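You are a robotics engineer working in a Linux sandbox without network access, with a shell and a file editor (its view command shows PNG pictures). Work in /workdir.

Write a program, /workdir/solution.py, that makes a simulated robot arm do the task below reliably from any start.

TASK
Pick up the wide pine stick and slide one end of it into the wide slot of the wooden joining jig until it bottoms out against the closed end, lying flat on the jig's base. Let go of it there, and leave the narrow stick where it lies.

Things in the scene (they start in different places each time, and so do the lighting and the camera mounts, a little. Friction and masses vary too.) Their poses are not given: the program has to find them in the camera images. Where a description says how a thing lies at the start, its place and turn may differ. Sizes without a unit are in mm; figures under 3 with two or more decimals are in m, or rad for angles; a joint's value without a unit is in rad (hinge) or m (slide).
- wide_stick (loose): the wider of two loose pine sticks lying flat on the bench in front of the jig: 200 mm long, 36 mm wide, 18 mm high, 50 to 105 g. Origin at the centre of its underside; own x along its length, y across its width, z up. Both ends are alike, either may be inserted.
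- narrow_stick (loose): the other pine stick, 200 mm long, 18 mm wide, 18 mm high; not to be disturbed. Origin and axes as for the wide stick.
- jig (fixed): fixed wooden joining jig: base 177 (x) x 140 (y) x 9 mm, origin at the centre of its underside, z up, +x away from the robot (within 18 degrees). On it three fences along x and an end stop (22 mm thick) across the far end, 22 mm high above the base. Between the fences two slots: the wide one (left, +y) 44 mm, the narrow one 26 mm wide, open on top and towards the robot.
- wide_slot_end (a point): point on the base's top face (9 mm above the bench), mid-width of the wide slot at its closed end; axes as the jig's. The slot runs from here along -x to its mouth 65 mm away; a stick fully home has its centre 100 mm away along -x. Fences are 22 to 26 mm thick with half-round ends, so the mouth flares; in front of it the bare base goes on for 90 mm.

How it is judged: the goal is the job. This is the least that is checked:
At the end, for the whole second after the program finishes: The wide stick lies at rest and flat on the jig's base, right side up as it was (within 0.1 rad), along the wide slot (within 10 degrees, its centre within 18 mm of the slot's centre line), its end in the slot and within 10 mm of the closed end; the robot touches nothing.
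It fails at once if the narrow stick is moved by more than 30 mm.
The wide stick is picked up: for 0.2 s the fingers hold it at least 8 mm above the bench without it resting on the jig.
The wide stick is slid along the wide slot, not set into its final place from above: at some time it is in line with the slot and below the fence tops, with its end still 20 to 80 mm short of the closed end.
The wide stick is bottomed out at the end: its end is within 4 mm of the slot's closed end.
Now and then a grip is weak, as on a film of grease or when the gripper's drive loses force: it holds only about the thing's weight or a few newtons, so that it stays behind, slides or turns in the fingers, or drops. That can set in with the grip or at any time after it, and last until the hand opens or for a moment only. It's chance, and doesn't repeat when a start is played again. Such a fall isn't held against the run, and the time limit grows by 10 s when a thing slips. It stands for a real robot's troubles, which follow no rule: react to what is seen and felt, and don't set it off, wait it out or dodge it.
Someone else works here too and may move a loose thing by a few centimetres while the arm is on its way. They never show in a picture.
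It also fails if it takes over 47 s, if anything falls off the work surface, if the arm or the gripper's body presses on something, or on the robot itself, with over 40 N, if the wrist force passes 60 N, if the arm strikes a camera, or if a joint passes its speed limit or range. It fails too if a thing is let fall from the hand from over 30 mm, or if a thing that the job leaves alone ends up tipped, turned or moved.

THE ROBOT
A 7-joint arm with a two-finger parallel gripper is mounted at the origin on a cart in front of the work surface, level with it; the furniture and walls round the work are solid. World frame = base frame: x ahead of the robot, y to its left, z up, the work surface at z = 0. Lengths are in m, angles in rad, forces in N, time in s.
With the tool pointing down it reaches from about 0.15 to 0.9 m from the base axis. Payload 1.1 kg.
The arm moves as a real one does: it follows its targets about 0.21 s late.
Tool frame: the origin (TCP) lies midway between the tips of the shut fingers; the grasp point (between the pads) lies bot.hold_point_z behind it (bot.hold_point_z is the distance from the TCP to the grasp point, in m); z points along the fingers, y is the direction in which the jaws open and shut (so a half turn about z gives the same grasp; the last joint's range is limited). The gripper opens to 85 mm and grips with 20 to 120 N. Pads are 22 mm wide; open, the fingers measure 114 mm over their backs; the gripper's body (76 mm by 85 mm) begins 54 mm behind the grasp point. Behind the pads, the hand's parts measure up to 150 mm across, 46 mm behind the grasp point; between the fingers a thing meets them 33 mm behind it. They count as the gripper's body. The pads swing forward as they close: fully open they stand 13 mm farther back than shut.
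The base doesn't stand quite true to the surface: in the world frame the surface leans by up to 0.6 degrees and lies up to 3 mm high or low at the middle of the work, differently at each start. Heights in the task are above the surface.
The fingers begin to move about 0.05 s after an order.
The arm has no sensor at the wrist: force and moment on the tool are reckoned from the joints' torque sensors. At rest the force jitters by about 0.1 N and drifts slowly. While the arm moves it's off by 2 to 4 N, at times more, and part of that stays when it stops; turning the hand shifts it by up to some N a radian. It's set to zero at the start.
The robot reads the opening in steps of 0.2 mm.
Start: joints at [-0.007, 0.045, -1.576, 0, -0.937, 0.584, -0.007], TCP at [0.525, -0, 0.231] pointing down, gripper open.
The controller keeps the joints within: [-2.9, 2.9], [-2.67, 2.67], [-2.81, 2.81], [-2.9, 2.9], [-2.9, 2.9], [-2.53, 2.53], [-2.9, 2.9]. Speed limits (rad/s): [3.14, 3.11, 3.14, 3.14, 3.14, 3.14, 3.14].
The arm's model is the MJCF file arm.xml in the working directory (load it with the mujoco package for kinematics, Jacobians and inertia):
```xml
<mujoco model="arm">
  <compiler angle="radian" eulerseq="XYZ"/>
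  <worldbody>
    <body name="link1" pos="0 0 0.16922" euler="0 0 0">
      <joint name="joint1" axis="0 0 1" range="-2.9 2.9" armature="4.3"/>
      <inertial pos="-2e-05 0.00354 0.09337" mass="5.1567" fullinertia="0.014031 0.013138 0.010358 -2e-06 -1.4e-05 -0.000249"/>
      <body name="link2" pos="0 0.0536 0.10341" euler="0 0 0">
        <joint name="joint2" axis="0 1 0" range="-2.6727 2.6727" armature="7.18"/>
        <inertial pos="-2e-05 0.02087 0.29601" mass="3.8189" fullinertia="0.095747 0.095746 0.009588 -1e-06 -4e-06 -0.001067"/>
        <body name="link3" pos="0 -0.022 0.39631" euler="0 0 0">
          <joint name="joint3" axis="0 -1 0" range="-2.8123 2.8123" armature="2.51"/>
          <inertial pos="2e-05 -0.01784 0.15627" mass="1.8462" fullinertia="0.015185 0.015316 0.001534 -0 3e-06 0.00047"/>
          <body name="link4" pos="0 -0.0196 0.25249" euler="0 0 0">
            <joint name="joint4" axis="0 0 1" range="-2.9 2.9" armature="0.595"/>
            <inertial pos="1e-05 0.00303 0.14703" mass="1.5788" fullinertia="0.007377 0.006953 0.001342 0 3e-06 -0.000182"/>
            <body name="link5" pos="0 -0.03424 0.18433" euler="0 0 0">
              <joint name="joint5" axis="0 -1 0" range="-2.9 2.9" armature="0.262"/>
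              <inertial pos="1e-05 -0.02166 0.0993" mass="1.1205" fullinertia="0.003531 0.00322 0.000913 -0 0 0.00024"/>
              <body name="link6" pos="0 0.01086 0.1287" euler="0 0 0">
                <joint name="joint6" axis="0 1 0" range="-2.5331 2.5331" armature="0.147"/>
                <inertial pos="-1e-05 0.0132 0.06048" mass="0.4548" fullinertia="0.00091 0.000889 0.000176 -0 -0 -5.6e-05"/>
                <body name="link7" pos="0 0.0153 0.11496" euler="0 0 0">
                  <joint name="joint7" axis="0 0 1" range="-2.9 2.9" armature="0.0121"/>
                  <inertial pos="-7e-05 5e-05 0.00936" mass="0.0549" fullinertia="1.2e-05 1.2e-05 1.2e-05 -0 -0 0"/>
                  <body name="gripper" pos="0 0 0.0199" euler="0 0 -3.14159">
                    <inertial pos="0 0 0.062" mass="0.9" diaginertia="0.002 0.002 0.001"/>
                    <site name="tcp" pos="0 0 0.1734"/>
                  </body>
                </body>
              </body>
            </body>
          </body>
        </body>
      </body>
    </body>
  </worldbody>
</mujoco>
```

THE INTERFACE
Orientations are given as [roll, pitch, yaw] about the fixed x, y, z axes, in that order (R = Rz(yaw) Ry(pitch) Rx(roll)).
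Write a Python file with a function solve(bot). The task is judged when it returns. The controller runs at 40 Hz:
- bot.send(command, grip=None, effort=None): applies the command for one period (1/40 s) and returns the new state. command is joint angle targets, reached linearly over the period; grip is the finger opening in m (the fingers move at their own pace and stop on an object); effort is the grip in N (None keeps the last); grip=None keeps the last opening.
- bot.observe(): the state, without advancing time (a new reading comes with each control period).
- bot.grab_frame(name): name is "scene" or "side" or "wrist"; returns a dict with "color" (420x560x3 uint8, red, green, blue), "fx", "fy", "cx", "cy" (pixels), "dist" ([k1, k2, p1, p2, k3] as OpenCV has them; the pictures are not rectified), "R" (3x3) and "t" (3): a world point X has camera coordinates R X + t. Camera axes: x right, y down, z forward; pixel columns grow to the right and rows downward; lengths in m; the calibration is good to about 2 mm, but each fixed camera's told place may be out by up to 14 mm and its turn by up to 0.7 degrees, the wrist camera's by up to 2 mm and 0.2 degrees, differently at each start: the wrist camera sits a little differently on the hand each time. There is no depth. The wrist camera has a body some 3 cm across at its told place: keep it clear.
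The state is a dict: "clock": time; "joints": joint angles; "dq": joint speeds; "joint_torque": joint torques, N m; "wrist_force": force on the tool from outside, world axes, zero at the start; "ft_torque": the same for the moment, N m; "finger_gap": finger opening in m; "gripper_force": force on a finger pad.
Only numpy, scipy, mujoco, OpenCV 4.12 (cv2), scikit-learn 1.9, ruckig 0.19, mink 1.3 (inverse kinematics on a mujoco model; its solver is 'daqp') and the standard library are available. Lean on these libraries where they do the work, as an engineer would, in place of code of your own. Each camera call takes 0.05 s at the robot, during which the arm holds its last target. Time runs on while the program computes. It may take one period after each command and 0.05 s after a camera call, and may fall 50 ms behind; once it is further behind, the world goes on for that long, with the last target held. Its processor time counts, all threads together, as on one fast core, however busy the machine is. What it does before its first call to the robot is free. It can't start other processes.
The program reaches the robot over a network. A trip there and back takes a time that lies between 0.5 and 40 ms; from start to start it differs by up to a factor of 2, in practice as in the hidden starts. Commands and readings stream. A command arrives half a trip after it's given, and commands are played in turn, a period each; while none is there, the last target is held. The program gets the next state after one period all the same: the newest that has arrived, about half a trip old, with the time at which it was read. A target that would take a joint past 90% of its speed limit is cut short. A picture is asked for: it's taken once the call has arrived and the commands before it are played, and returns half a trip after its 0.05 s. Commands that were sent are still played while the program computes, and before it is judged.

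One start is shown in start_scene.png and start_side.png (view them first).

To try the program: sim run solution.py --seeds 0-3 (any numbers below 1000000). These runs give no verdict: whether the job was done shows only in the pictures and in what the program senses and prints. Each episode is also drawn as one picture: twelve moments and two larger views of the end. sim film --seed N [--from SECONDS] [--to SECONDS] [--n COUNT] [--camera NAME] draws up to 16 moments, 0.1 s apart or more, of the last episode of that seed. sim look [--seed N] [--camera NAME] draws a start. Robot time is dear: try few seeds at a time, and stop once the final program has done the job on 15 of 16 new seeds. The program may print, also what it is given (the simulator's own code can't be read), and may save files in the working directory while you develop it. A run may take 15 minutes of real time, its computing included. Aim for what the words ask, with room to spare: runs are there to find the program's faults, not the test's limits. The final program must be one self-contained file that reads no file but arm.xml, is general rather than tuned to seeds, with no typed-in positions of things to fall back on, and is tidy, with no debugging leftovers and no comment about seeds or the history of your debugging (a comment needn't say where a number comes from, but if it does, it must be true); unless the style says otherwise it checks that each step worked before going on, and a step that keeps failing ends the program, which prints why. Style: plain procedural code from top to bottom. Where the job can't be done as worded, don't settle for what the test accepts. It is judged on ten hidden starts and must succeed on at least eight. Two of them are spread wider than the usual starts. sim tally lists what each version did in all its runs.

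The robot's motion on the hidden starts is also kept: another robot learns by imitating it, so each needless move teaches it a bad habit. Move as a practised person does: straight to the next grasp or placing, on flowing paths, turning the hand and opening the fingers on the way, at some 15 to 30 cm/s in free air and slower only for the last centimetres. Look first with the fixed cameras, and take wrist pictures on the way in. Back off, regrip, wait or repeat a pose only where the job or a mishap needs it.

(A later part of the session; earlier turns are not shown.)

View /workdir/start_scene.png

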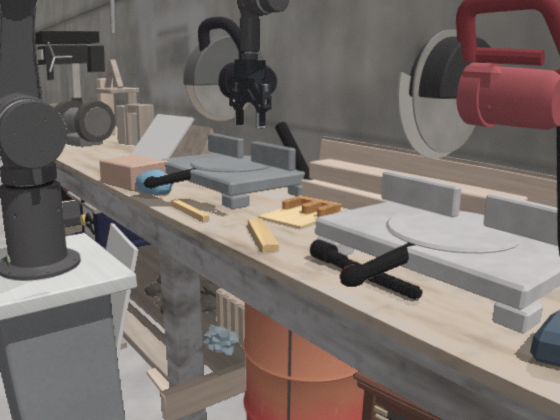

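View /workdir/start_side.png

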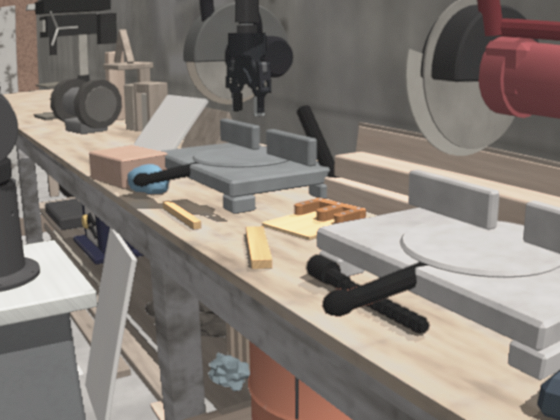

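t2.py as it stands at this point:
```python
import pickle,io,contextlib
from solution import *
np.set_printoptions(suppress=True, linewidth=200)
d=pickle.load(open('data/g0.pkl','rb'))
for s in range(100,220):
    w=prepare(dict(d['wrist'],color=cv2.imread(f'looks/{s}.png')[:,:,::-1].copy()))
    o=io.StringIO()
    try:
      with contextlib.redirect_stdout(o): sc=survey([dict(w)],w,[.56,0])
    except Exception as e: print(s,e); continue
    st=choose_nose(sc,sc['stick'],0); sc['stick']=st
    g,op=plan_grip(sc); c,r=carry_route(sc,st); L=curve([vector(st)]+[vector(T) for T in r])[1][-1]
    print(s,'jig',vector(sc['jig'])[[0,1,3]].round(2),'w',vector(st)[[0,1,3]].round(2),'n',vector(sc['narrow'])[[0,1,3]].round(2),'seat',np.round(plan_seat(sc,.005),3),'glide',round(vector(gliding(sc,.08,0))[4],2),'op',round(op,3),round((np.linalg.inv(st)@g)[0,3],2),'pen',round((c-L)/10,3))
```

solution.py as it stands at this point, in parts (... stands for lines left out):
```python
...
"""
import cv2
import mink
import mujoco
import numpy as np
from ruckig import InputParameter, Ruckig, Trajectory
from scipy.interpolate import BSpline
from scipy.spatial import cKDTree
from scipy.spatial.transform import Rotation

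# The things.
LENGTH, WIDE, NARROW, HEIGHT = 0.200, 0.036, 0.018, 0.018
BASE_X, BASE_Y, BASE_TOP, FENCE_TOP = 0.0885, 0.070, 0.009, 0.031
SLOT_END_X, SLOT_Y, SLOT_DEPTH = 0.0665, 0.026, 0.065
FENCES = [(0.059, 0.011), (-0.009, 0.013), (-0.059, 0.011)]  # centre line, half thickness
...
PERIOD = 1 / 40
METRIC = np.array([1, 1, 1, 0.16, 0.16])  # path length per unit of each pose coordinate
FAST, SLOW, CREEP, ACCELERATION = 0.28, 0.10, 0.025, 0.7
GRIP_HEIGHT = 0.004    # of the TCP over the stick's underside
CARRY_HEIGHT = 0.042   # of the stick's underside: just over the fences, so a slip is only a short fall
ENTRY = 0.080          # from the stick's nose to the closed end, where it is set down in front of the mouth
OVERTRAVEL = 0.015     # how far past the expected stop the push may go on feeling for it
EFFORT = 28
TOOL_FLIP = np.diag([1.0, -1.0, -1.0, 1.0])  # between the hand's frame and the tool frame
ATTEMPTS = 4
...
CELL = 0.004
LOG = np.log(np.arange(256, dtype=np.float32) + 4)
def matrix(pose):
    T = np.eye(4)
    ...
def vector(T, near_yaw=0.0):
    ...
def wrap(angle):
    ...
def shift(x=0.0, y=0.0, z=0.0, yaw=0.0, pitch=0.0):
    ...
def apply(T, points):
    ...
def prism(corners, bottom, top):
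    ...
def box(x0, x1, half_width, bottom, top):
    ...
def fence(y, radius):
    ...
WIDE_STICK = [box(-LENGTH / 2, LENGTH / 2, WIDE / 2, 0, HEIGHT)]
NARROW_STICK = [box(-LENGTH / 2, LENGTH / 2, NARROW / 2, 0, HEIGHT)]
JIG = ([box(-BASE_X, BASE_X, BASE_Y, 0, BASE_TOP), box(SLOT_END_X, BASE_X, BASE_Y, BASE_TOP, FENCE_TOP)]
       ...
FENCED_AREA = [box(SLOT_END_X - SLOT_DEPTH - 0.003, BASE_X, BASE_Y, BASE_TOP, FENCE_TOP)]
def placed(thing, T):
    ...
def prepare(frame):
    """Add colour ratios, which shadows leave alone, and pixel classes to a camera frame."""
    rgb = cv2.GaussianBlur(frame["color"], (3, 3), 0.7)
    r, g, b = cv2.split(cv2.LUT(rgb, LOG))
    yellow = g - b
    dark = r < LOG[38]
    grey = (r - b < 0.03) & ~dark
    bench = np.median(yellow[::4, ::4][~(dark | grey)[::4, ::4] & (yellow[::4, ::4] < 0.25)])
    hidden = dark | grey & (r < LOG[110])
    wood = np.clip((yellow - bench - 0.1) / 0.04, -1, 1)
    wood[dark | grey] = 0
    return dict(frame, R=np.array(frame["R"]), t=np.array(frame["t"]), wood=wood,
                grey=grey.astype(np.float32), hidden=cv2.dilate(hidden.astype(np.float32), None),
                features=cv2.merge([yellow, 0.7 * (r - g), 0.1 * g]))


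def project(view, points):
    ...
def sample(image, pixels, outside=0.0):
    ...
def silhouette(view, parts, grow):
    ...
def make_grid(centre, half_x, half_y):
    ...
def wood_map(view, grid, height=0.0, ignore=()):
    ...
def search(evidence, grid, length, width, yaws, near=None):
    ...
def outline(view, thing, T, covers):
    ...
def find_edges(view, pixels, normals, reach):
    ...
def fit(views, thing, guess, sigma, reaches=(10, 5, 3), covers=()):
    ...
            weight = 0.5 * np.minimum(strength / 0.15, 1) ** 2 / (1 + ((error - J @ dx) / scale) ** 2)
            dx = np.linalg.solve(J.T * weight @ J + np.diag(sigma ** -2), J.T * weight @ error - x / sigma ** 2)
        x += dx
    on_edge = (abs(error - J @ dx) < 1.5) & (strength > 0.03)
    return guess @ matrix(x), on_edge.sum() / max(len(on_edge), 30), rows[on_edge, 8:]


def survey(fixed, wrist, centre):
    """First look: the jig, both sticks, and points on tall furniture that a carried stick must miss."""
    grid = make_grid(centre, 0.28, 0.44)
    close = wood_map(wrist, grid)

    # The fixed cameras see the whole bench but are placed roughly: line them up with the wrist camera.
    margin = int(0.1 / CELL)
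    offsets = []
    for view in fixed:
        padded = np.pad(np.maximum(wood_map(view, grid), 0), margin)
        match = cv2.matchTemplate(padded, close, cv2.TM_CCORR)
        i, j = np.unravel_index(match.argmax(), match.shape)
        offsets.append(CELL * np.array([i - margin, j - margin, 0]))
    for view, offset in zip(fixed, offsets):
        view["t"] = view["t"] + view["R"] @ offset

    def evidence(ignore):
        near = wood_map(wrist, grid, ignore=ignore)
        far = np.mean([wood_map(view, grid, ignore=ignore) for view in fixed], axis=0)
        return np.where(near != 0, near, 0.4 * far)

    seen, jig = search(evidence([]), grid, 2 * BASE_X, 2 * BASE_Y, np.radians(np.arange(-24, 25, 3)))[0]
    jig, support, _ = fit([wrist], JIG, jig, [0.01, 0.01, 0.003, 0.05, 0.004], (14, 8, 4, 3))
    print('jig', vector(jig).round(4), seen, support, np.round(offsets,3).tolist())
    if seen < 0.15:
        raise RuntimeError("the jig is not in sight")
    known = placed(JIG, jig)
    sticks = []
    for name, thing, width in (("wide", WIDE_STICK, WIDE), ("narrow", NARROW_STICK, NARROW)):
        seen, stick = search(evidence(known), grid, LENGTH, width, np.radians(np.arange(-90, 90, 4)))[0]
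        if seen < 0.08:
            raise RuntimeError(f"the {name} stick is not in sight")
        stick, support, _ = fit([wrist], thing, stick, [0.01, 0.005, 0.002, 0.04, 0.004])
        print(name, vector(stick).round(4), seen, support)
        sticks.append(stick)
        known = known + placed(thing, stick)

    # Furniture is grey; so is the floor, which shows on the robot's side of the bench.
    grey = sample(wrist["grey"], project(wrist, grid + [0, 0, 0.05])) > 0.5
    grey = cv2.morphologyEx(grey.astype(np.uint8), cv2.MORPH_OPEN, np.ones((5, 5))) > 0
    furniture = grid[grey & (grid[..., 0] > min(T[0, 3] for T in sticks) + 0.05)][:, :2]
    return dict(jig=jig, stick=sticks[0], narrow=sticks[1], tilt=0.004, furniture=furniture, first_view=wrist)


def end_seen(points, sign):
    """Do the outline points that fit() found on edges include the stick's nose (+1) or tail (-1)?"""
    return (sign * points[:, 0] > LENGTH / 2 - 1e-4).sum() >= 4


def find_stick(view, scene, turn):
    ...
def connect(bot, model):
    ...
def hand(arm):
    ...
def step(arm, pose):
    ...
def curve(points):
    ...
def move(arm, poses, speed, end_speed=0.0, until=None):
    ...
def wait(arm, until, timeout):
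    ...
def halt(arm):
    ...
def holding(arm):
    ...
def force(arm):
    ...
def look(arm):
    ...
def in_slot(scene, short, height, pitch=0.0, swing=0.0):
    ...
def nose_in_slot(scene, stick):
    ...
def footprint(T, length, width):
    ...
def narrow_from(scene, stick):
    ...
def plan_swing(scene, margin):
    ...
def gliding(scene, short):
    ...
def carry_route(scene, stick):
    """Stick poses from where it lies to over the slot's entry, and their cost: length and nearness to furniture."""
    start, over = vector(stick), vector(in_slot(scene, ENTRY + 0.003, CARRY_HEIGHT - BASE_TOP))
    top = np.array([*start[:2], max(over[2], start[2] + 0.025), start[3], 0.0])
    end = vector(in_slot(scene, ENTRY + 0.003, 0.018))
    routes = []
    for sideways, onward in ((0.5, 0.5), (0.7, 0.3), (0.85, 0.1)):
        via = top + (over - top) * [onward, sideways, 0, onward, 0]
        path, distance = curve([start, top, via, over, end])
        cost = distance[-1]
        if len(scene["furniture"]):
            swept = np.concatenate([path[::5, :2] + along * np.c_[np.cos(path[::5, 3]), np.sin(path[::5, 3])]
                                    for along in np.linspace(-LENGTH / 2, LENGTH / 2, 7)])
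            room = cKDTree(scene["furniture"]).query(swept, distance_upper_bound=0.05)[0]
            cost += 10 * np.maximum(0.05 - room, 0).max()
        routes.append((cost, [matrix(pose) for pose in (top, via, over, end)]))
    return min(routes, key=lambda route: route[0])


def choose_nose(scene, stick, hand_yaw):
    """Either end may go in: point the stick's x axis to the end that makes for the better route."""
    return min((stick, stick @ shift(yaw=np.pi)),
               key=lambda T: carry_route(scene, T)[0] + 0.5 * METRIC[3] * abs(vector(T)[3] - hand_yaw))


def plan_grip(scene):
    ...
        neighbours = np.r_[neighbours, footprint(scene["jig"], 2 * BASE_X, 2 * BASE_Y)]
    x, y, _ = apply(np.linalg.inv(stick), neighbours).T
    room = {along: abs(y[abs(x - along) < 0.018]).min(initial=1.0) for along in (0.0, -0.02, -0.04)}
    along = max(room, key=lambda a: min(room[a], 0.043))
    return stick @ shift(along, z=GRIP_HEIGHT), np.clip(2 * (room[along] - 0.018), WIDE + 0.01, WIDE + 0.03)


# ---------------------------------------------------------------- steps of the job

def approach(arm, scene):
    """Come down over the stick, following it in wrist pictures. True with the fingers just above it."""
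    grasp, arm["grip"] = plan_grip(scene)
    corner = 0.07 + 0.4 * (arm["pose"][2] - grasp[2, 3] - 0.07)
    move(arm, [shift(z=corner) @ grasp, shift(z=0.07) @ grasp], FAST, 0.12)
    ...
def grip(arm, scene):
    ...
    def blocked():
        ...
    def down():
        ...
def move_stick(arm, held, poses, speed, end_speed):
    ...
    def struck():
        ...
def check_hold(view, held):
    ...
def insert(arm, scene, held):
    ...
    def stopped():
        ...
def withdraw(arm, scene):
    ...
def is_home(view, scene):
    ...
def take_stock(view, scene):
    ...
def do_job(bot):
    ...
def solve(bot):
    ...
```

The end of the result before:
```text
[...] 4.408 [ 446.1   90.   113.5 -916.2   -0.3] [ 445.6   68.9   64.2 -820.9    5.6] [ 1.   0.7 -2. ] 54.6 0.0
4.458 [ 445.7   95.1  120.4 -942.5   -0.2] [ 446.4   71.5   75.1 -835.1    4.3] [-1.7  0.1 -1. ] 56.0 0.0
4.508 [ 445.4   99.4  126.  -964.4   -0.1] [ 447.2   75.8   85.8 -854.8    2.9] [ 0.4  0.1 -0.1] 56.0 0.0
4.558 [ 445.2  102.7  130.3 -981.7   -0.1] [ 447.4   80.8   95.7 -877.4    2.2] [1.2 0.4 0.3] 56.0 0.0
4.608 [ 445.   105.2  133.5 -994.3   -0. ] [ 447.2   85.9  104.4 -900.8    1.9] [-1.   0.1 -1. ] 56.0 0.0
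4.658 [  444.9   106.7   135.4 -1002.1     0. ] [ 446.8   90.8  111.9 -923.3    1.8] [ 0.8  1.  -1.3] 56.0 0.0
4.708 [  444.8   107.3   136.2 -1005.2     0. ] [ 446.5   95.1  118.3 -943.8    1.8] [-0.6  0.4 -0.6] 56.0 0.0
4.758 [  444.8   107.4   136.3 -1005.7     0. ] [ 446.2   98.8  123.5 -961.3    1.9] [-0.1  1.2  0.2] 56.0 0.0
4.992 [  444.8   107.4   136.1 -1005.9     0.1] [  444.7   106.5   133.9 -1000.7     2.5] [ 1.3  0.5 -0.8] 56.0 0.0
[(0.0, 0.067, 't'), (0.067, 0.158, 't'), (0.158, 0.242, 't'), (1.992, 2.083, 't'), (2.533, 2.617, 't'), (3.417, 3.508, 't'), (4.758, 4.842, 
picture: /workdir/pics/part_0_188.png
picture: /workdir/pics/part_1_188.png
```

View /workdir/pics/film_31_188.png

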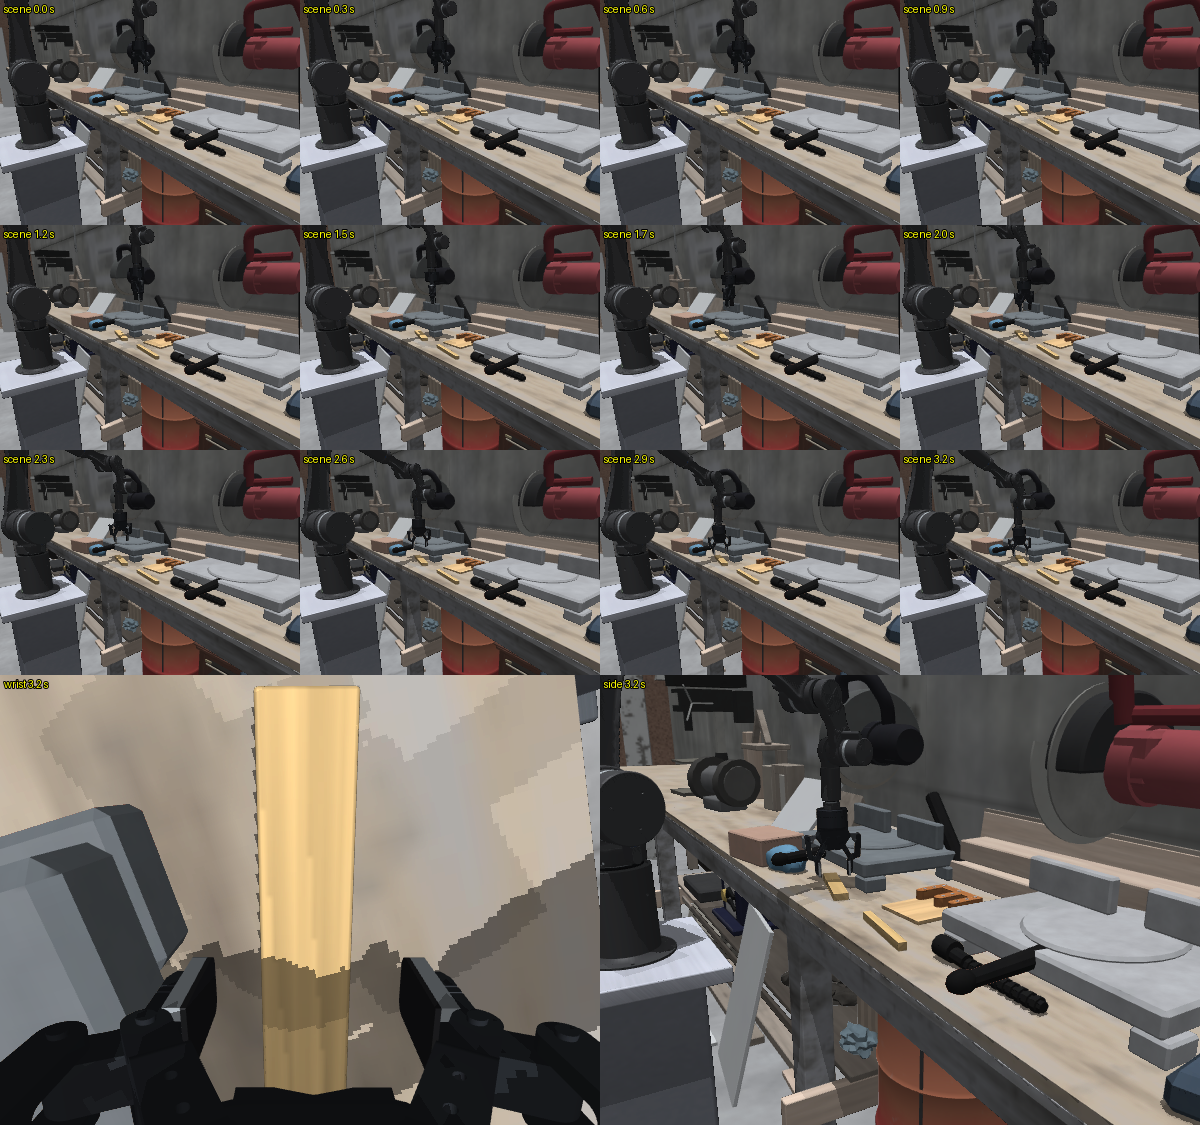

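```bash
cd /workdir; cat > t3.py <<'E'
import pickle,glob
from solution import *
# space-carve with all wrist views seen so far
X,Y=np.meshgrid(np.arange(.75,.35,-.002),np.arange(.45,-.45,-.002),indexing='ij')
zs=[0.005,.02,.04,.06,.08,.1]; free=np.zeros((6,)+X.shape); seen=free.copy()
for p in glob.glob('runs/*.pkl'):
    log,fr=pickle.load(open(p,'rb'))
    for n,f,_,_ in fr:
        if n!='wrist': continue
        v=prepare(f); F=(abs(v['wood'])>0).astype(np.float32)
        for i,z in enumerate(zs):
            px=project(v,np.stack([X,Y,0*X+z],-1)); free[i]+=sample(F,px)>.9; seen[i]+=sample(v['grey'],px)>.5
ims=[]
for i in range(6):
    im=np.where((free[i]>1)[...,None],[200,200,200],np.where((seen[i]>0)[...,None],[0,0,200],[0,0,0])).astype(np.uint8)
    im[::25]=120; im[:,::25]=120; ims.append(cv2.resize(im,None,fx=2,fy=2,interpolation=0))
cv2.imwrite('pics/o.png',np.vstack([np.hstack(ims[i:i+2]) for i in (0,2,4)]))
E
python t3.py
```

View /workdir/pics/o.png

View /workdir/pics/part_0_188.png

View /workdir/pics/part_1_188.png

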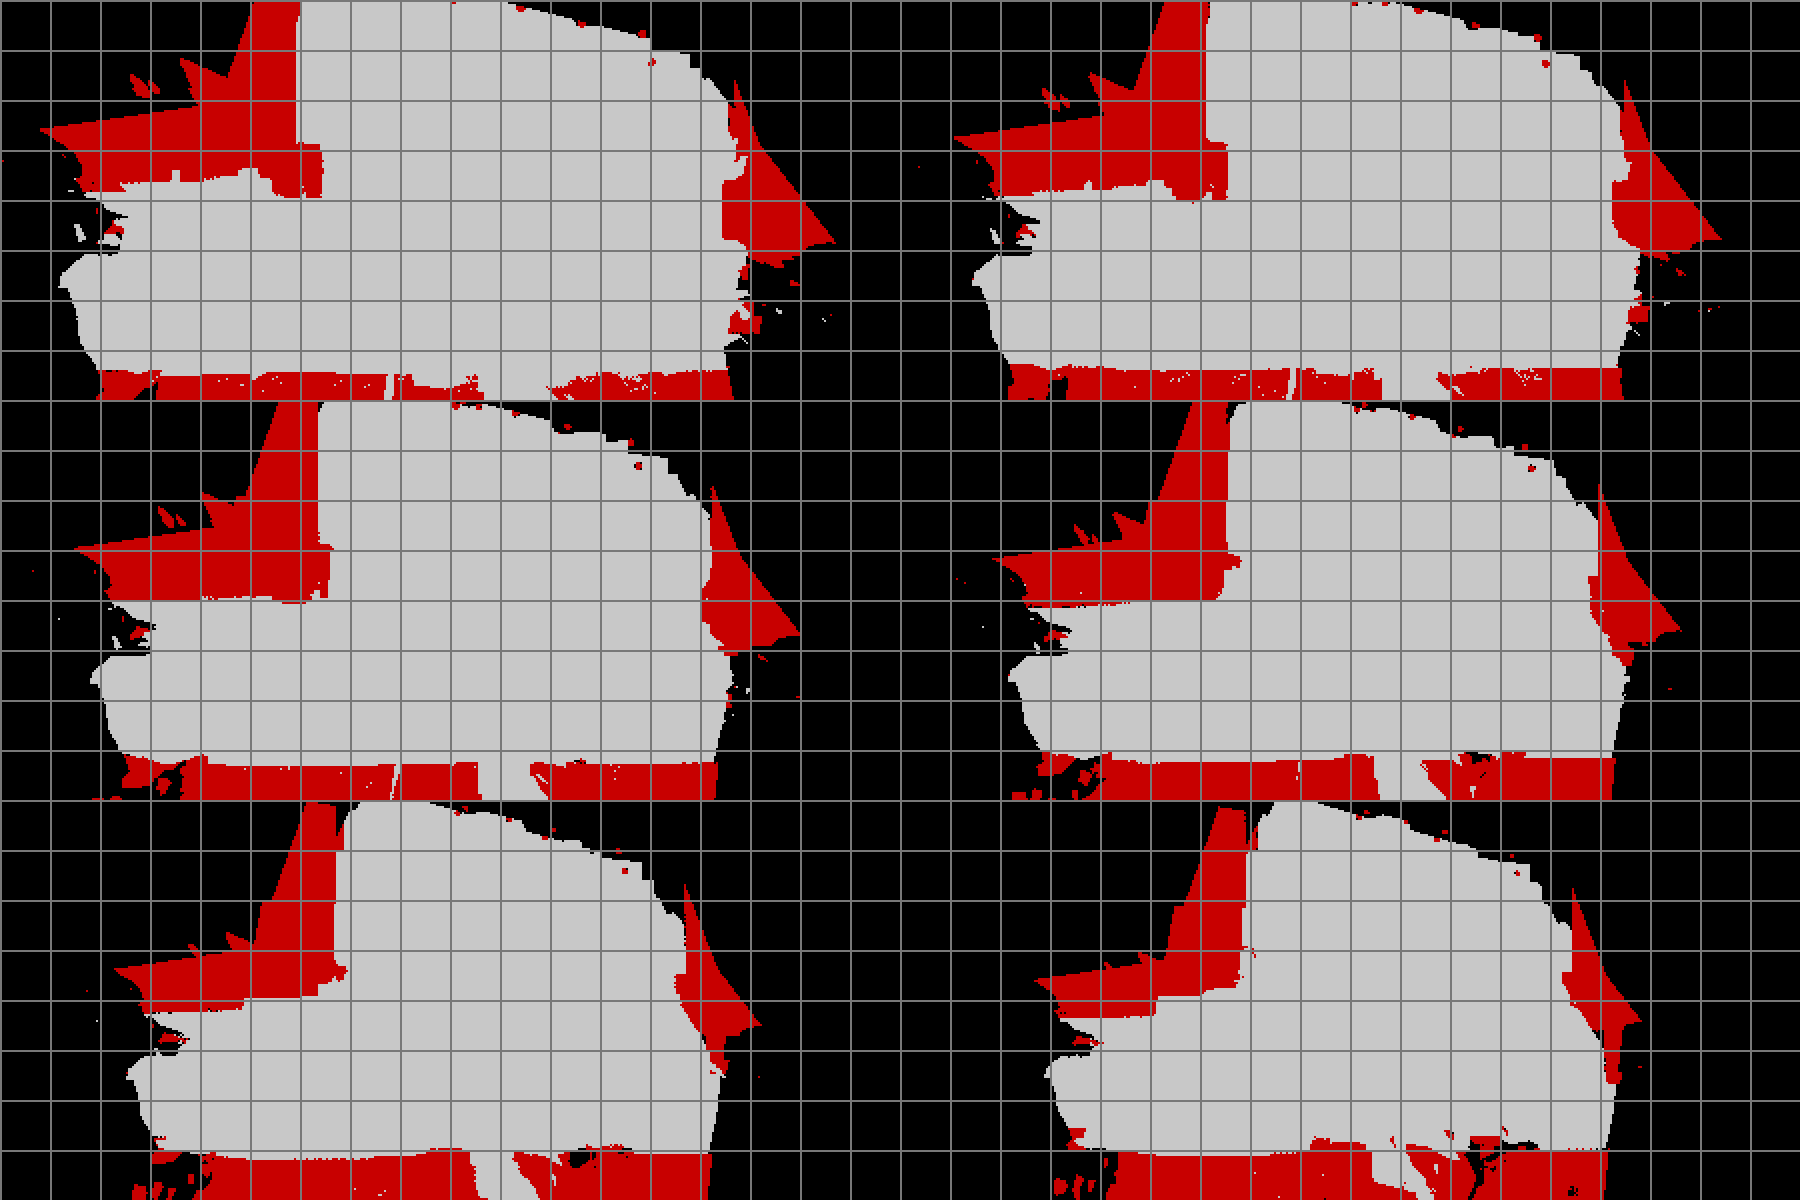

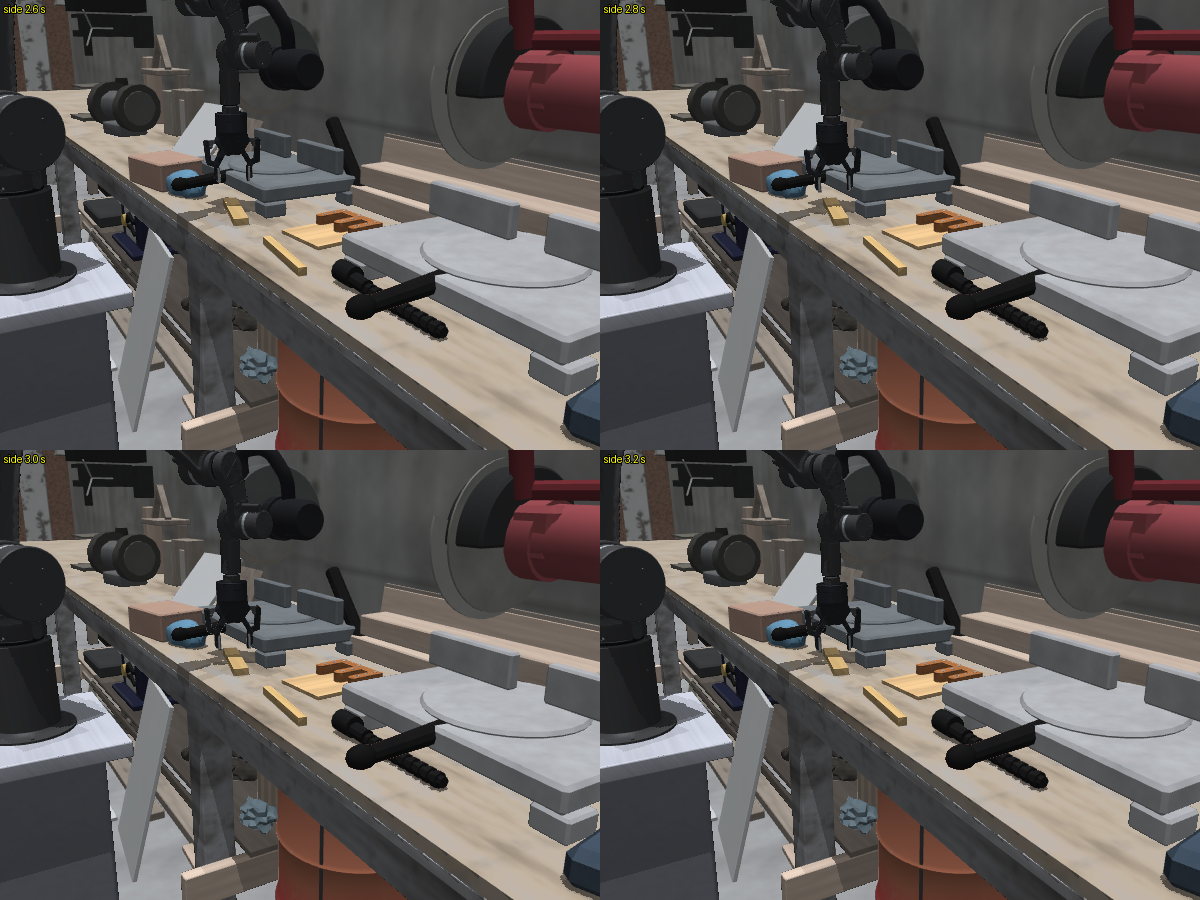

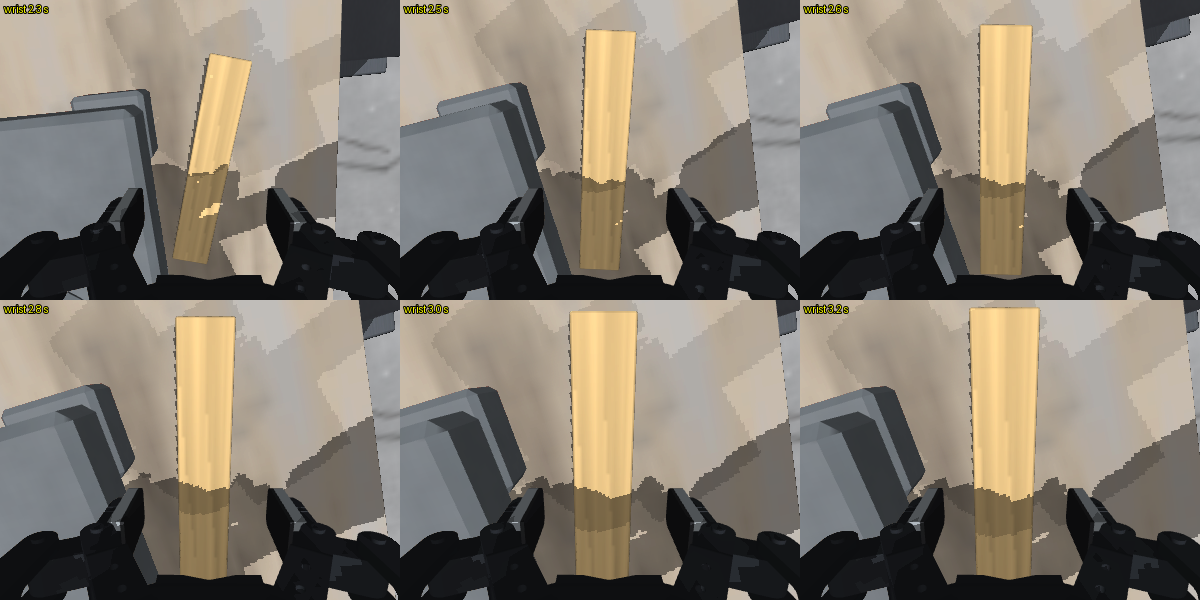

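```bash
cd /workdir; python t2.py > starts.txt; cat > t4.py <<'E'
import re,numpy as np
rng=np.random.default_rng(0)
W=[[float(x) for x in re.search(r' w \[(.*?)\]',l).group(1).split()] for l in open('starts.txt')]
def dist(p):
    a=np.hypot(np.maximum(.55-p[:,0],0),np.maximum(.135-p[:,1],0)); b=np.hypot(np.maximum(.51-p[:,0],0),np.maximum(p[:,1]+.285,0)); return np.minimum(a,b).min()
def ok(w,al,half,lean=0):
    c,s=np.cos(w[2]),np.sin(w[2]); P=[(al+lean*np.sign(al)+u,v) for u in(-.012,.012) for v in np.linspace(-half,half,9)]
    return dist(np.array([(w[0]+c*u-s*v,w[1]+s*u+c*v) for u,v in P]))>.005
from collections import Counter
C=Counter()
for w in W:
  for k in range(20):
    v=np.array(w)+[*rng.uniform(-.005,.005,2),0]
    if k%2: a=rng.uniform(0,6.3); v[:2]+=rng.uniform(.015,.035)*np.array([np.cos(a),np.sin(a)])
    r='centre' if ok(v,0,.066) else 'centre narrow' if ok(v,0,.061) else '40' if ok(v,.04,.061) or ok(v,-.04,.061) else 'end' if ok(v,.085,.061) or ok(v,-.085,.061) else 'lean' if ok(v,.085,.061,.022) or ok(v,-.085,.061,.022) else 'none'
    C[r]+=1/24
print(C)
E
python t4.py
```

```text
Counter()
Traceback (most recent call last):
  File "/workdir/t2.py", line 13, in <module>
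    print(s,'jig',vector(sc['jig'])[[0,1,3]].round(2),'w',vector(st)[[0,1,3]].round(2),'n',vector(sc['narrow'])[[0,1,3]].round(2),'seat',np.round(plan_seat(sc,.005),3),'glide',round(vector(gliding(sc,.08,0))[4],2),'op',round(op,3),round((np.linalg.inv(st)@g)[0,3],2),'pen',round((c-L)/10,3))
                                                                                                                                                  ^^^^^^^^^
NameError: name 'plan_seat' is not defined
```

```bash
cd /workdir; sed -i "s/'seat',np.round(plan_seat(sc,.005),3),'glide',round(vector(gliding(sc,.08,0))\[4\],2),//" t2.py; python t2.py > starts.txt; python t4.py
```

```text
Counter({'centre': 90.25000000000152, '40': 4.958333333333334, 'centre narrow': 2.8333333333333317, 'end': 1.3333333333333335, 'none': 0.3333333333333333, 'lean': 0.29166666666666663})
```

```bash
cd /workdir; cat > t5.py <<'E'
import pickle,glob
from solution import *
ims=[]
for k in (1,2,3,4,5,6,7,9,12,13,16,14):
    log,fr=pickle.load(open(f'runs/r{k}.pkl','rb'))
    f=[f for n,f,_,_ in fr if n=='wrist'][1]; v=prepare(f)
    rb=v['features'][...,0]+v['features'][...,1]/.7; b=np.median(rb[v['wood']<-.5]); print(k,b,np.percentile(rb[v['wood']<-.5],[1,5,75,90]))
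    c=cv2.applyColorMap(np.clip((rb-b+.35)/.5*255,0,255).astype(np.uint8),cv2.COLORMAP_TURBO)
    o=f['color'][:,:,::-1].copy(); o[v['grey']>0,2]=255
    ims.append(cv2.resize(np.hstack([o,c]),None,fx=.6,fy=.6,interpolation=cv2.INTER_AREA))
cv2.imwrite('pics/o.png',np.vstack([np.hstack(ims[i:i+3]) for i in range(0,12,3)]))
E
python t5.py
```

View /workdir/pics/o.png

```text
1 0.1692338 [0.07704046 0.09884596 0.18232155 0.18924189]
2 0.19941616 [0.10895109 0.13021469 0.21233273 0.21974802]
3 0.22437 [0.09449053 0.10763073 0.23880959 0.24705887]
4 0.19753122 [0.10536051 0.12871218 0.20988226 0.21741295]
5 0.1964755 [0.10961962 0.12733936 0.21169615 0.22039986]
6 0.1836648 [0.04779053 0.06805325 0.19699812 0.20649195]
7 0.26129532 [0.13353157 0.18967867 0.2800312  0.28935862]
9 0.2071433 [0.03774047 0.08755589 0.21791267 0.22471714]
12 0.1913948 [0.10462475 0.12604046 0.20815563 0.21570873]
13 0.21197033 [0.09069681 0.13641167 0.22652769 0.23399353]
16 0.220788 [0.09418726 0.14595413 0.23922968 0.24652386]
14 0.16766453 [0.0350914  0.0839653  0.18232155 0.18986845]
```

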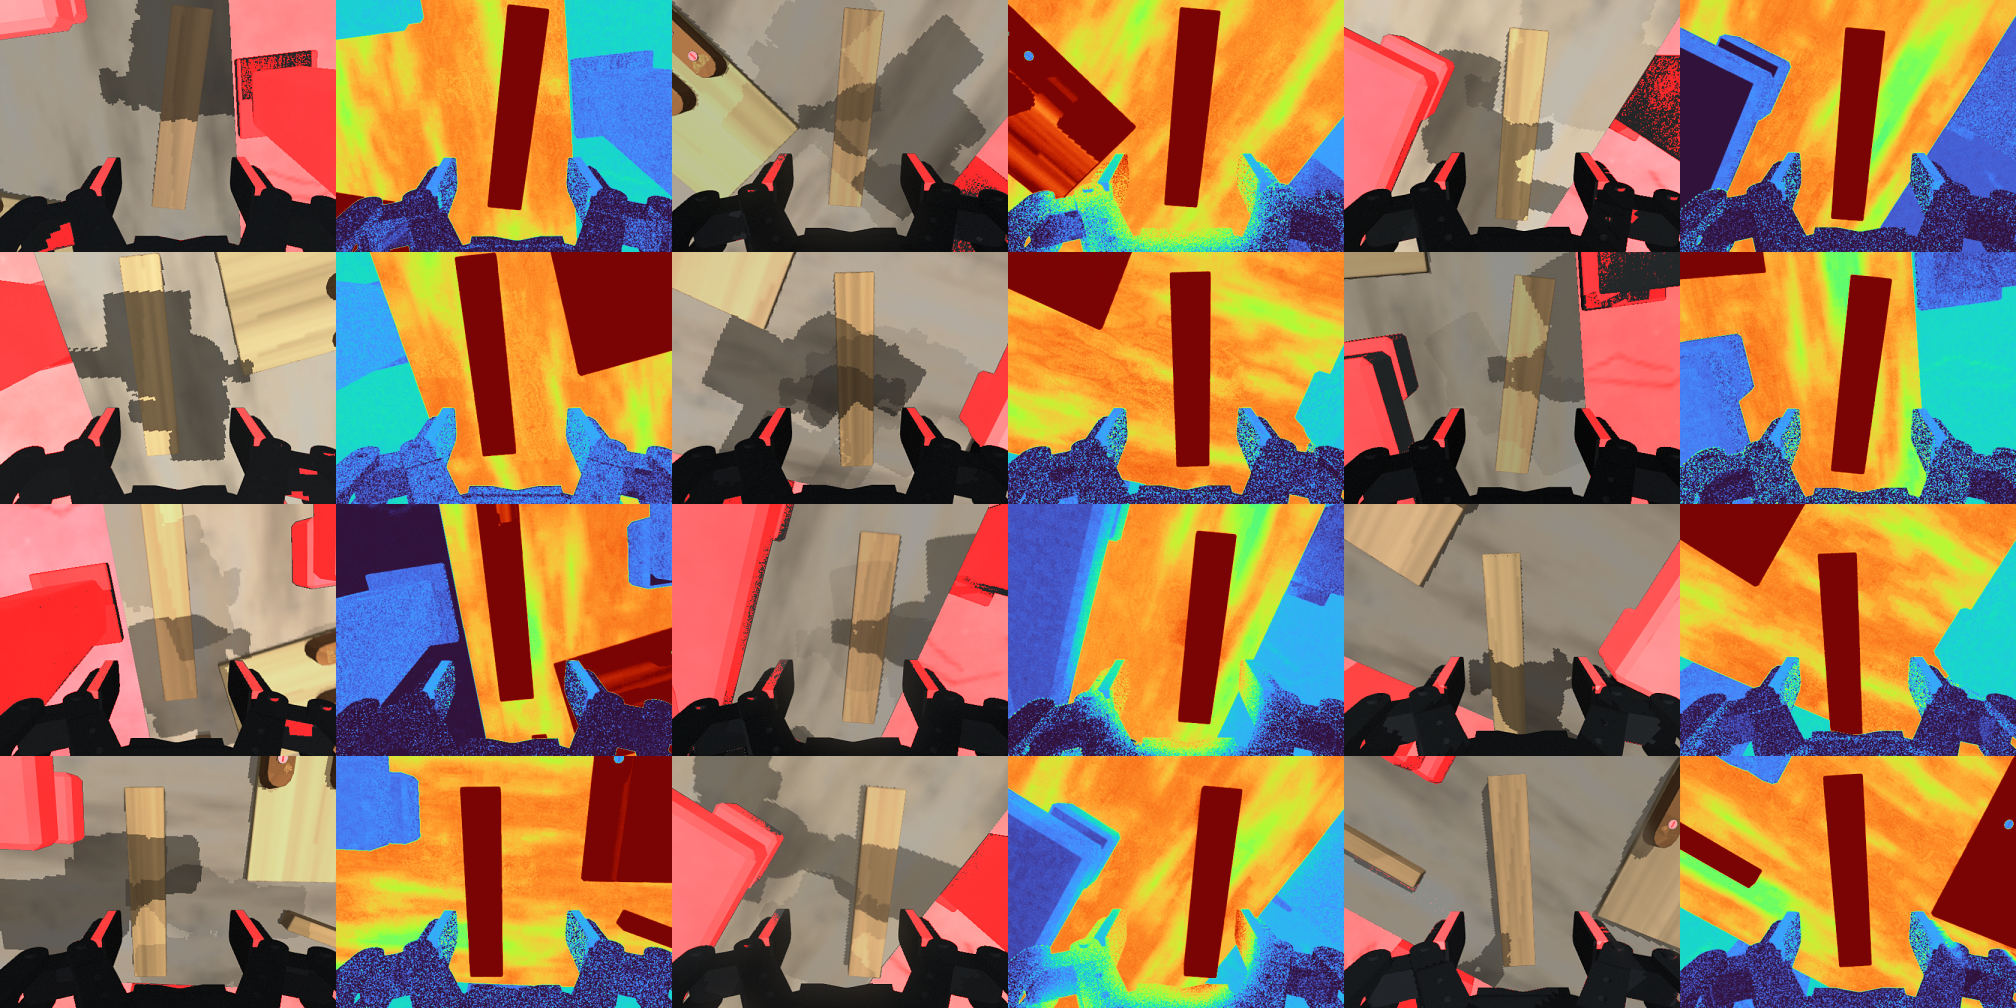

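```bash
cd /workdir; python - <<'E'
s=open('solution.py').read()
def rep(a,b):
    global s
    assert s.count(a)==1,a
    s=s.replace(a,b)
def between(a,b,new):
    global s
    i=s.index(a); j=s.index(b,i) if b else len(s)
    s=s[:i]+new+s[j:]
rep("from scipy.spatial import cKDTree\n","")
between("    yellow = g - b\n","    hidden = ","""    yellow, warm = g - b, r - b
    dark = r < LOG[38]
    bare = (~dark & (warm > 0.06) & (yellow < 0.25))[::4, ::4]
    bench = np.median(yellow[::4, ::4][bare])
    grey = (warm < np.median(warm[::4, ::4][bare]) - 0.18) & ~dark
""")
rep('''"""First look: the jig, both sticks, and points on tall furniture that a carried stick must miss."""''','''"""First look: the jig, both sticks and the furniture."""''')
between("    # Furniture is grey;","def end_seen","""    scene = dict(jig=jig, stick=sticks[0], narrow=sticks[1], tilt=0.004, first_view=wrist, grid=grid,
                 grey=False, free=False, near_edge=np.concatenate(known)[:, 0].min())
    map_furniture(wrist, scene)
    return scene


""")
rep("def survey(",'''def map_furniture(view, scene):
    """Update the map of the room there is to furniture as high as the gripper's knuckles.

    Furniture is grey, and a point is free if the bench has been seen through it. The floor is
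    grey too, but lies on the robot's side of the sticks.
    """
    grid = scene["grid"]
    pixels = project(view, grid + [0, 0, 0.06])
    scene["grey"] |= (sample(view["grey"], pixels) > 0.5) & (grid[..., 0] > scene["near_edge"] + 0.045)
    scene["free"] |= sample(abs(view["wood"]), pixels) > 0.5
    solid = cv2.morphologyEx((scene["grey"] & ~scene["free"]).astype(np.uint8), cv2.MORPH_OPEN, np.ones((4, 4))) > 0

    def distance(cells):
        return CELL * cv2.distanceTransform((~cells).astype(np.uint8), cv2.DIST_L2, 5)

    # What has not been seen is taken to be like the nearest thing that has.
    scene["room"] = distance(distance(solid) < np.minimum(distance(scene["free"]), 0.1))


def room_at(scene, points):
    cells = (points[None, :, 1::-1] - scene["grid"][0, 0, 1::-1]) / CELL
    return sample(scene["room"], cells, 1.0).min()


def survey(''')
between("        cost = distance[-1]\n","        routes.append","""        swept = np.concatenate([path[::5, :2] + along * np.c_[np.cos(path[::5, 3]), np.sin(path[::5, 3])]
                                for along in np.linspace(-LENGTH / 2, LENGTH / 2, 7)])
        cost = distance[-1] + 10 * max(0.05 - room_at(scene, swept), 0)
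""")
between("def choose_nose","# ---------------------------------------------------------------- steps",'''def plan_grip(scene, stick):
    """Hand pose, finger opening and the room that is lacking (0 if none).

    The grip is at the stick's middle unless a neighbour or furniture is in the hand's way there.
    It cannot be much nearer the nose, as the fingers have to stay out of the fences.
    """
    neighbours = footprint(scene["narrow"], LENGTH, NARROW)
    if stick[2, 3] - scene["jig"][2, 3] < BASE_TOP - 0.003:
        neighbours = np.r_[neighbours, footprint(scene["jig"], 2 * BASE_X, 2 * BASE_Y)]
    x, y, _ = apply(np.linalg.inv(stick), neighbours).T
    grips = []
    for along in (0.0, 0.012, -0.02, -0.04, -0.06, -0.085):
        grasp = stick @ shift(along, z=GRIP_HEIGHT)
        for opening, knuckles in ((WIDE + 0.03, 0.066), (WIDE + 0.012, 0.061)):
            fingers = abs(y[abs(x - along) < 0.016]).min(initial=1.0) - opening / 2 - 0.017
            linkage = room_at(scene, apply(grasp, np.r_[box(-0.012, 0.012, knuckles, 0, 0),
                                                        box(-0.035, 0.035, 0.04, 0, 0)])) - 0.007
            grips.append((grasp, opening, max(-fingers, 0) + 10 * max(-linkage, 0)))
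    return min(grips, key=lambda option: option[2])


def choose_nose(scene, hand_yaw):
    """Either end may go in: point the stick's x axis to the end that makes for the better grip and route."""
    def cost(stick):
        grasp, _, lacking = plan_grip(scene, stick)
        return (carry_route(scene, stick)[0] + 0.5 * METRIC[3] * abs(vector(stick)[3] - hand_yaw)
                + 3 * np.linalg.norm(grasp[:2, 3] - stick[:2, 3]) + 100 * lacking)

    scene["stick"] = min((scene["stick"], scene["stick"] @ shift(yaw=np.pi)), key=cost)


''')
open('solution.py','w').write(s)
E
sed -n '/^def plan_grip/,$p' solution.py
```

```text
def plan_grip(scene, stick):
    """Hand pose, finger opening and the room that is lacking (0 if none).

    The grip is at the stick's middle unless a neighbour or furniture is in the hand's way there.
    It cannot be much nearer the nose, as the fingers have to stay out of the fences.
    """
    neighbours = footprint(scene["narrow"], LENGTH, NARROW)
    if stick[2, 3] - scene["jig"][2, 3] < BASE_TOP - 0.003:
        neighbours = np.r_[neighbours, footprint(scene["jig"], 2 * BASE_X, 2 * BASE_Y)]
    x, y, _ = apply(np.linalg.inv(stick), neighbours).T
    grips = []
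    for along in (0.0, 0.012, -0.02, -0.04, -0.06, -0.085):
        grasp = stick @ shift(along, z=GRIP_HEIGHT)
        for opening, knuckles in ((WIDE + 0.03, 0.066), (WIDE + 0.012, 0.061)):
            fingers = abs(y[abs(x - along) < 0.016]).min(initial=1.0) - opening / 2 - 0.017
            linkage = room_at(scene, apply(grasp, np.r_[box(-0.012, 0.012, knuckles, 0, 0),
                                                        box(-0.035, 0.035, 0.04, 0, 0)])) - 0.007
            grips.append((grasp, opening, max(-fingers, 0) + 10 * max(-linkage, 0)))
    return min(grips, key=lambda option: option[2])


def choose_nose(scene, hand_yaw):
    """Either end may go in: point the stick's x axis to the end that makes for the better grip and route."""
    def cost(stick):
        grasp, _, lacking = plan_grip(scene, stick)
        return (carry_route(scene, stick)[0] + 0.5 * METRIC[3] * abs(vector(stick)[3] - hand_yaw)
                + 3 * np.linalg.norm(grasp[:2, 3] - stick[:2, 3]) + 100 * lacking)

    scene["stick"] = min((scene["stick"], scene["stick"] @ shift(yaw=np.pi)), key=cost)


# ---------------------------------------------------------------- steps of the job

def approach(arm, scene):
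    """Come down over the stick, following it in wrist pictures. True with the fingers just above it."""
    grasp, arm["grip"] = plan_grip(scene)
    corner = 0.07 + 0.4 * (arm["pose"][2] - grasp[2, 3] - 0.07)
    move(arm, [shift(z=corner) @ grasp, shift(z=0.07) @ grasp], FAST, 0.12)
    for picture in range(4):
        stick = find_stick(look(arm), scene, 0.63)
        if stick is None:
            return False
        moved = np.linalg.norm((vector(np.linalg.inv(scene["stick"]) @ stick) * METRIC)[[0, 1, 3]])
        print('moved', arm['state']['clock'], round(moved, 4))
        scene["stick"] = stick
        if picture > 0 and moved < 0.007:
            return True
        grasp, arm["grip"] = plan_grip(scene)
        move(arm, [shift(z=0.05) @ grasp, shift(z=0.026) @ grasp], 0.16, 0.07)
    return False


def grip(arm, scene):
    """Lower the fingers round the stick and close them. Returns the stick's pose in the hand, or None."""
    grasp, _ = plan_grip(scene)
    level = force(arm)[2]

    def blocked():
        return force(arm)[2] - level > 10

    def down():
        return hand(arm)[2, 3] < grasp[2, 3] + 0.006

    move(arm, [grasp], SLOW, until=blocked)
    wait(arm, lambda: blocked() or down(), 0.5)
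    if blocked():
        halt(arm)
    if not down():
        return None
    arm["grip"] = WIDE - 0.02
    wait(arm, lambda: holding(arm) and arm["state"]["gripper_force"] > 0.6 * EFFORT, 0.7)
    if not holding(arm):
        return None
    view = look(arm)
    stick, support, _ = fit([view], WIDE_STICK, scene["stick"], [0.003, 0.003, 0.001, 0.03, scene["tilt"]],
                            (12, 5, 3), placed(FENCED_AREA, scene["jig"]))
    print('gripped', round(support,2), vector(np.linalg.inv(view["hand"]) @ stick).round(4))
    if support > 0.5:
        scene["stick"] = stick
    return np.linalg.inv(view["hand"]) @ scene["stick"]


def move_stick(arm, held, poses, speed, end_speed):
    """Take the held stick along `poses`. False if it is lost or runs into something."""
    before = force(arm)

    def struck():
        change = force(arm) - before
        return np.hypot(*change[:2]) > 20 or change[2] > 15

    if not move(arm, [T @ np.linalg.inv(held) for T in poses], speed, end_speed,
                until=lambda: not holding(arm) or struck()):
        return True
    if holding(arm):
        halt(arm)
    return False


def check_hold(view, held):
    """The stick's pose in the hand now: a weak grip lets it sink or turn between the pads."""
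    _, support, _ = fit([view], WIDE_STICK, view["hand"] @ held, [1e-5] * 5, (4,))
    print('hold0', round(support,2))
    best, needed = held, max(support + 0.2, 0.5)
    for pitch in (0.0, 0.15, -0.15, 0.3, -0.3):
        if needed > 0.9:
            break
        guess = view["hand"] @ shift(z=0.006, pitch=pitch) @ shift(z=-0.006) @ held
        stick, support, _ = fit([view], WIDE_STICK, guess, [0.001, 0.0003, 0.004, 0.002, 0.08], (12, 5, 3))
        print('hold', round(support,2), vector(np.linalg.inv(view["hand"] @ held) @ stick).round(4))
        if support > needed:
            best, needed = np.linalg.inv(view["hand"]) @ stick, support
    return best


def insert(arm, scene, held):
    """Carry the stick to the slot, unless it is already in it, and slide it to the stop."""
    short, sideways, height, yaw, _ = nose_in_slot(scene, scene["stick"])
    if not (short < SLOT_DEPTH and abs(sideways) < 0.01 and height < 0.016 and abs(yaw) < 0.2):
        lowest = arm["pose"][2]
        if not move_stick(arm, held, carry_route(scene, scene["stick"])[1], FAST, 0.07):
            if holding(arm):
                level = force(arm)[2]
                move(arm, [matrix([*arm["pose"][:2], lowest, *arm["pose"][3:]])], CREEP,
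                     until=lambda: force(arm)[2] - level > 8)
                halt(arm)
            return "it was lost or met something on the way to the jig"
        view = look(arm)
        held = check_hold(view, held)
        jig, support, _ = fit([scene["first_view"], view], JIG, scene["jig"], [0.003, 0.003, 0.003, 0.01, 0.004],
                              (8, 3), placed(WIDE_STICK, view["hand"] @ held))
        print('jig2', vector(jig).round(4), support)
        if support > 0.6:
            scene["jig"] = jig
        short = ENTRY
    if short > 0.02:
        glide = [gliding(scene, s) for s in np.linspace(short, 0.01, 5)]
        if not move_stick(arm, held, glide, SLOW, CREEP):
            return "it was lost or jammed in the slot"

    before = force(arm)

    def stopped():
        along, _, up = (force(arm) - before) @ scene["jig"][:3, :3]
        expected = nose_in_slot(scene, hand(arm) @ held)[0] < 0.003
        return -along > (5.5 if expected else 11) or up > 18 or not holding(arm)

    push = [gliding(scene, 0.004)] + [in_slot(scene, s, 0.0007, swing=scene["swing"]) for s in (0.002, -OVERTRAVEL)]
    if not move(arm, [T @ np.linalg.inv(held) for T in push], CREEP, until=stopped):
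        wait(arm, stopped, 0.3)
    print('hit', arm['state']['clock'], np.round(nose_in_slot(scene, hand(arm) @ held), 4), (force(arm)-before).round(1))
    halt(arm)
    return "it did not end up against the closed end"


def withdraw(arm, scene):
    """Open the fingers, rise to where the wrist camera sees the whole stick, and take a picture."""
    x, y, _, yaw, _ = vector(hand(arm), arm["pose"][3])
    if arm["state"]["finger_gap"] < WIDE + 0.008:
        was_holding = holding(arm)
        arm["grip"] = WIDE + 0.02
        if was_holding:
            wait(arm, lambda: arm["state"]["finger_gap"] > WIDE + 0.003, 0.6)
    move(arm, [shift(x, y, scene["jig"][2, 3] + 0.14, yaw)], FAST)
    return look(arm)


def is_home(view, scene):
    """Is the stick in the slot, its tail where it is when the stick lies flat with its nose at the stop?"""
    jig, support, _ = fit([view], JIG, scene["jig"], [0.002, 0.002, 0.001, 0.01, 0.004], (6, 3),
                          placed(WIDE_STICK, in_slot(scene, 0, 0, swing=scene["swing"])))
    if support > 0.6:
        scene["jig"] = jig
    stick, support, points = fit([view], WIDE_STICK, in_slot(scene, 0, 0, swing=scene["swing"]),
                                 [0.003, 0.003, 0.0005, 0.02, 0.002], (12, 6, 3), placed(FENCED_AREA, scene["jig"]))
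    short, sideways, _, yaw, _ = nose_in_slot(scene, stick)
    print('home', np.round(nose_in_slot(scene, stick), 4), round(support,2), end_seen(points,-1))
    gap = short - abs(yaw) * WIDE / 2
    return end_seen(points, -1) and support > 0.4 and abs(gap) < 0.002 and abs(sideways) < 0.007


def take_stock(view, scene):
    """After a mishap: find the wide stick, which may lie turned and propped on something, and the narrow one."""
    scene["tilt"] = 0.1
    scene["stick"] = find_stick(view, scene, 1.54)
    scene["tilt"] = 0.03
    if scene["stick"] is None:
        raise RuntimeError("the wide stick is out of sight")
    narrow, support, _ = fit([view], NARROW_STICK, scene["narrow"], [0.003, 0.003, 0.0005, 0.02, 0.002],
                             covers=placed(WIDE_STICK, scene["stick"]))
    if support > 0.8:
        scene["narrow"] = narrow


def do_job(bot):
    """Returns with the stick home, or raises RuntimeError with the reason why not."""
    arm = connect(bot, mujoco.MjModel.from_xml_path("arm.xml"))
    fixed = [prepare(bot.grab_frame(name)) for name in ("scene", "side")]
    scene = survey(fixed, look(arm), arm["pose"][:2] + [0.04, 0])
    for attempt in range(ATTEMPTS):
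        scene["swing"] = plan_swing(scene, 0.005 + 0.003 * attempt)
        scene["stick"] = choose_nose(scene, scene["stick"], arm["pose"][3])
        if not approach(arm, scene):
            trouble = "it could not be followed on the way down"
        elif (held := grip(arm, scene)) is None:
            trouble = "the fingers did not close on it"
        else:
            trouble = insert(arm, scene, held)
            x, y, _, yaw, _ = vector(hand(arm) @ held)
            scene["stick"] = shift(x, y, scene["jig"][2, 3] + BASE_TOP, yaw)
        view = withdraw(arm, scene)
        if is_home(view, scene):
            return
        print(f"The wide stick is not home yet: {trouble}.")
        take_stock(view, scene)
    raise RuntimeError(f"the wide stick is not home after {ATTEMPTS} attempts; the last time {trouble}")


def solve(bot):
    cv2.setNumThreads(1)
    try:
        do_job(bot)
        print("The wide stick is home.")
    except RuntimeError as reason:
        print(f"Giving up: {reason}.")
```

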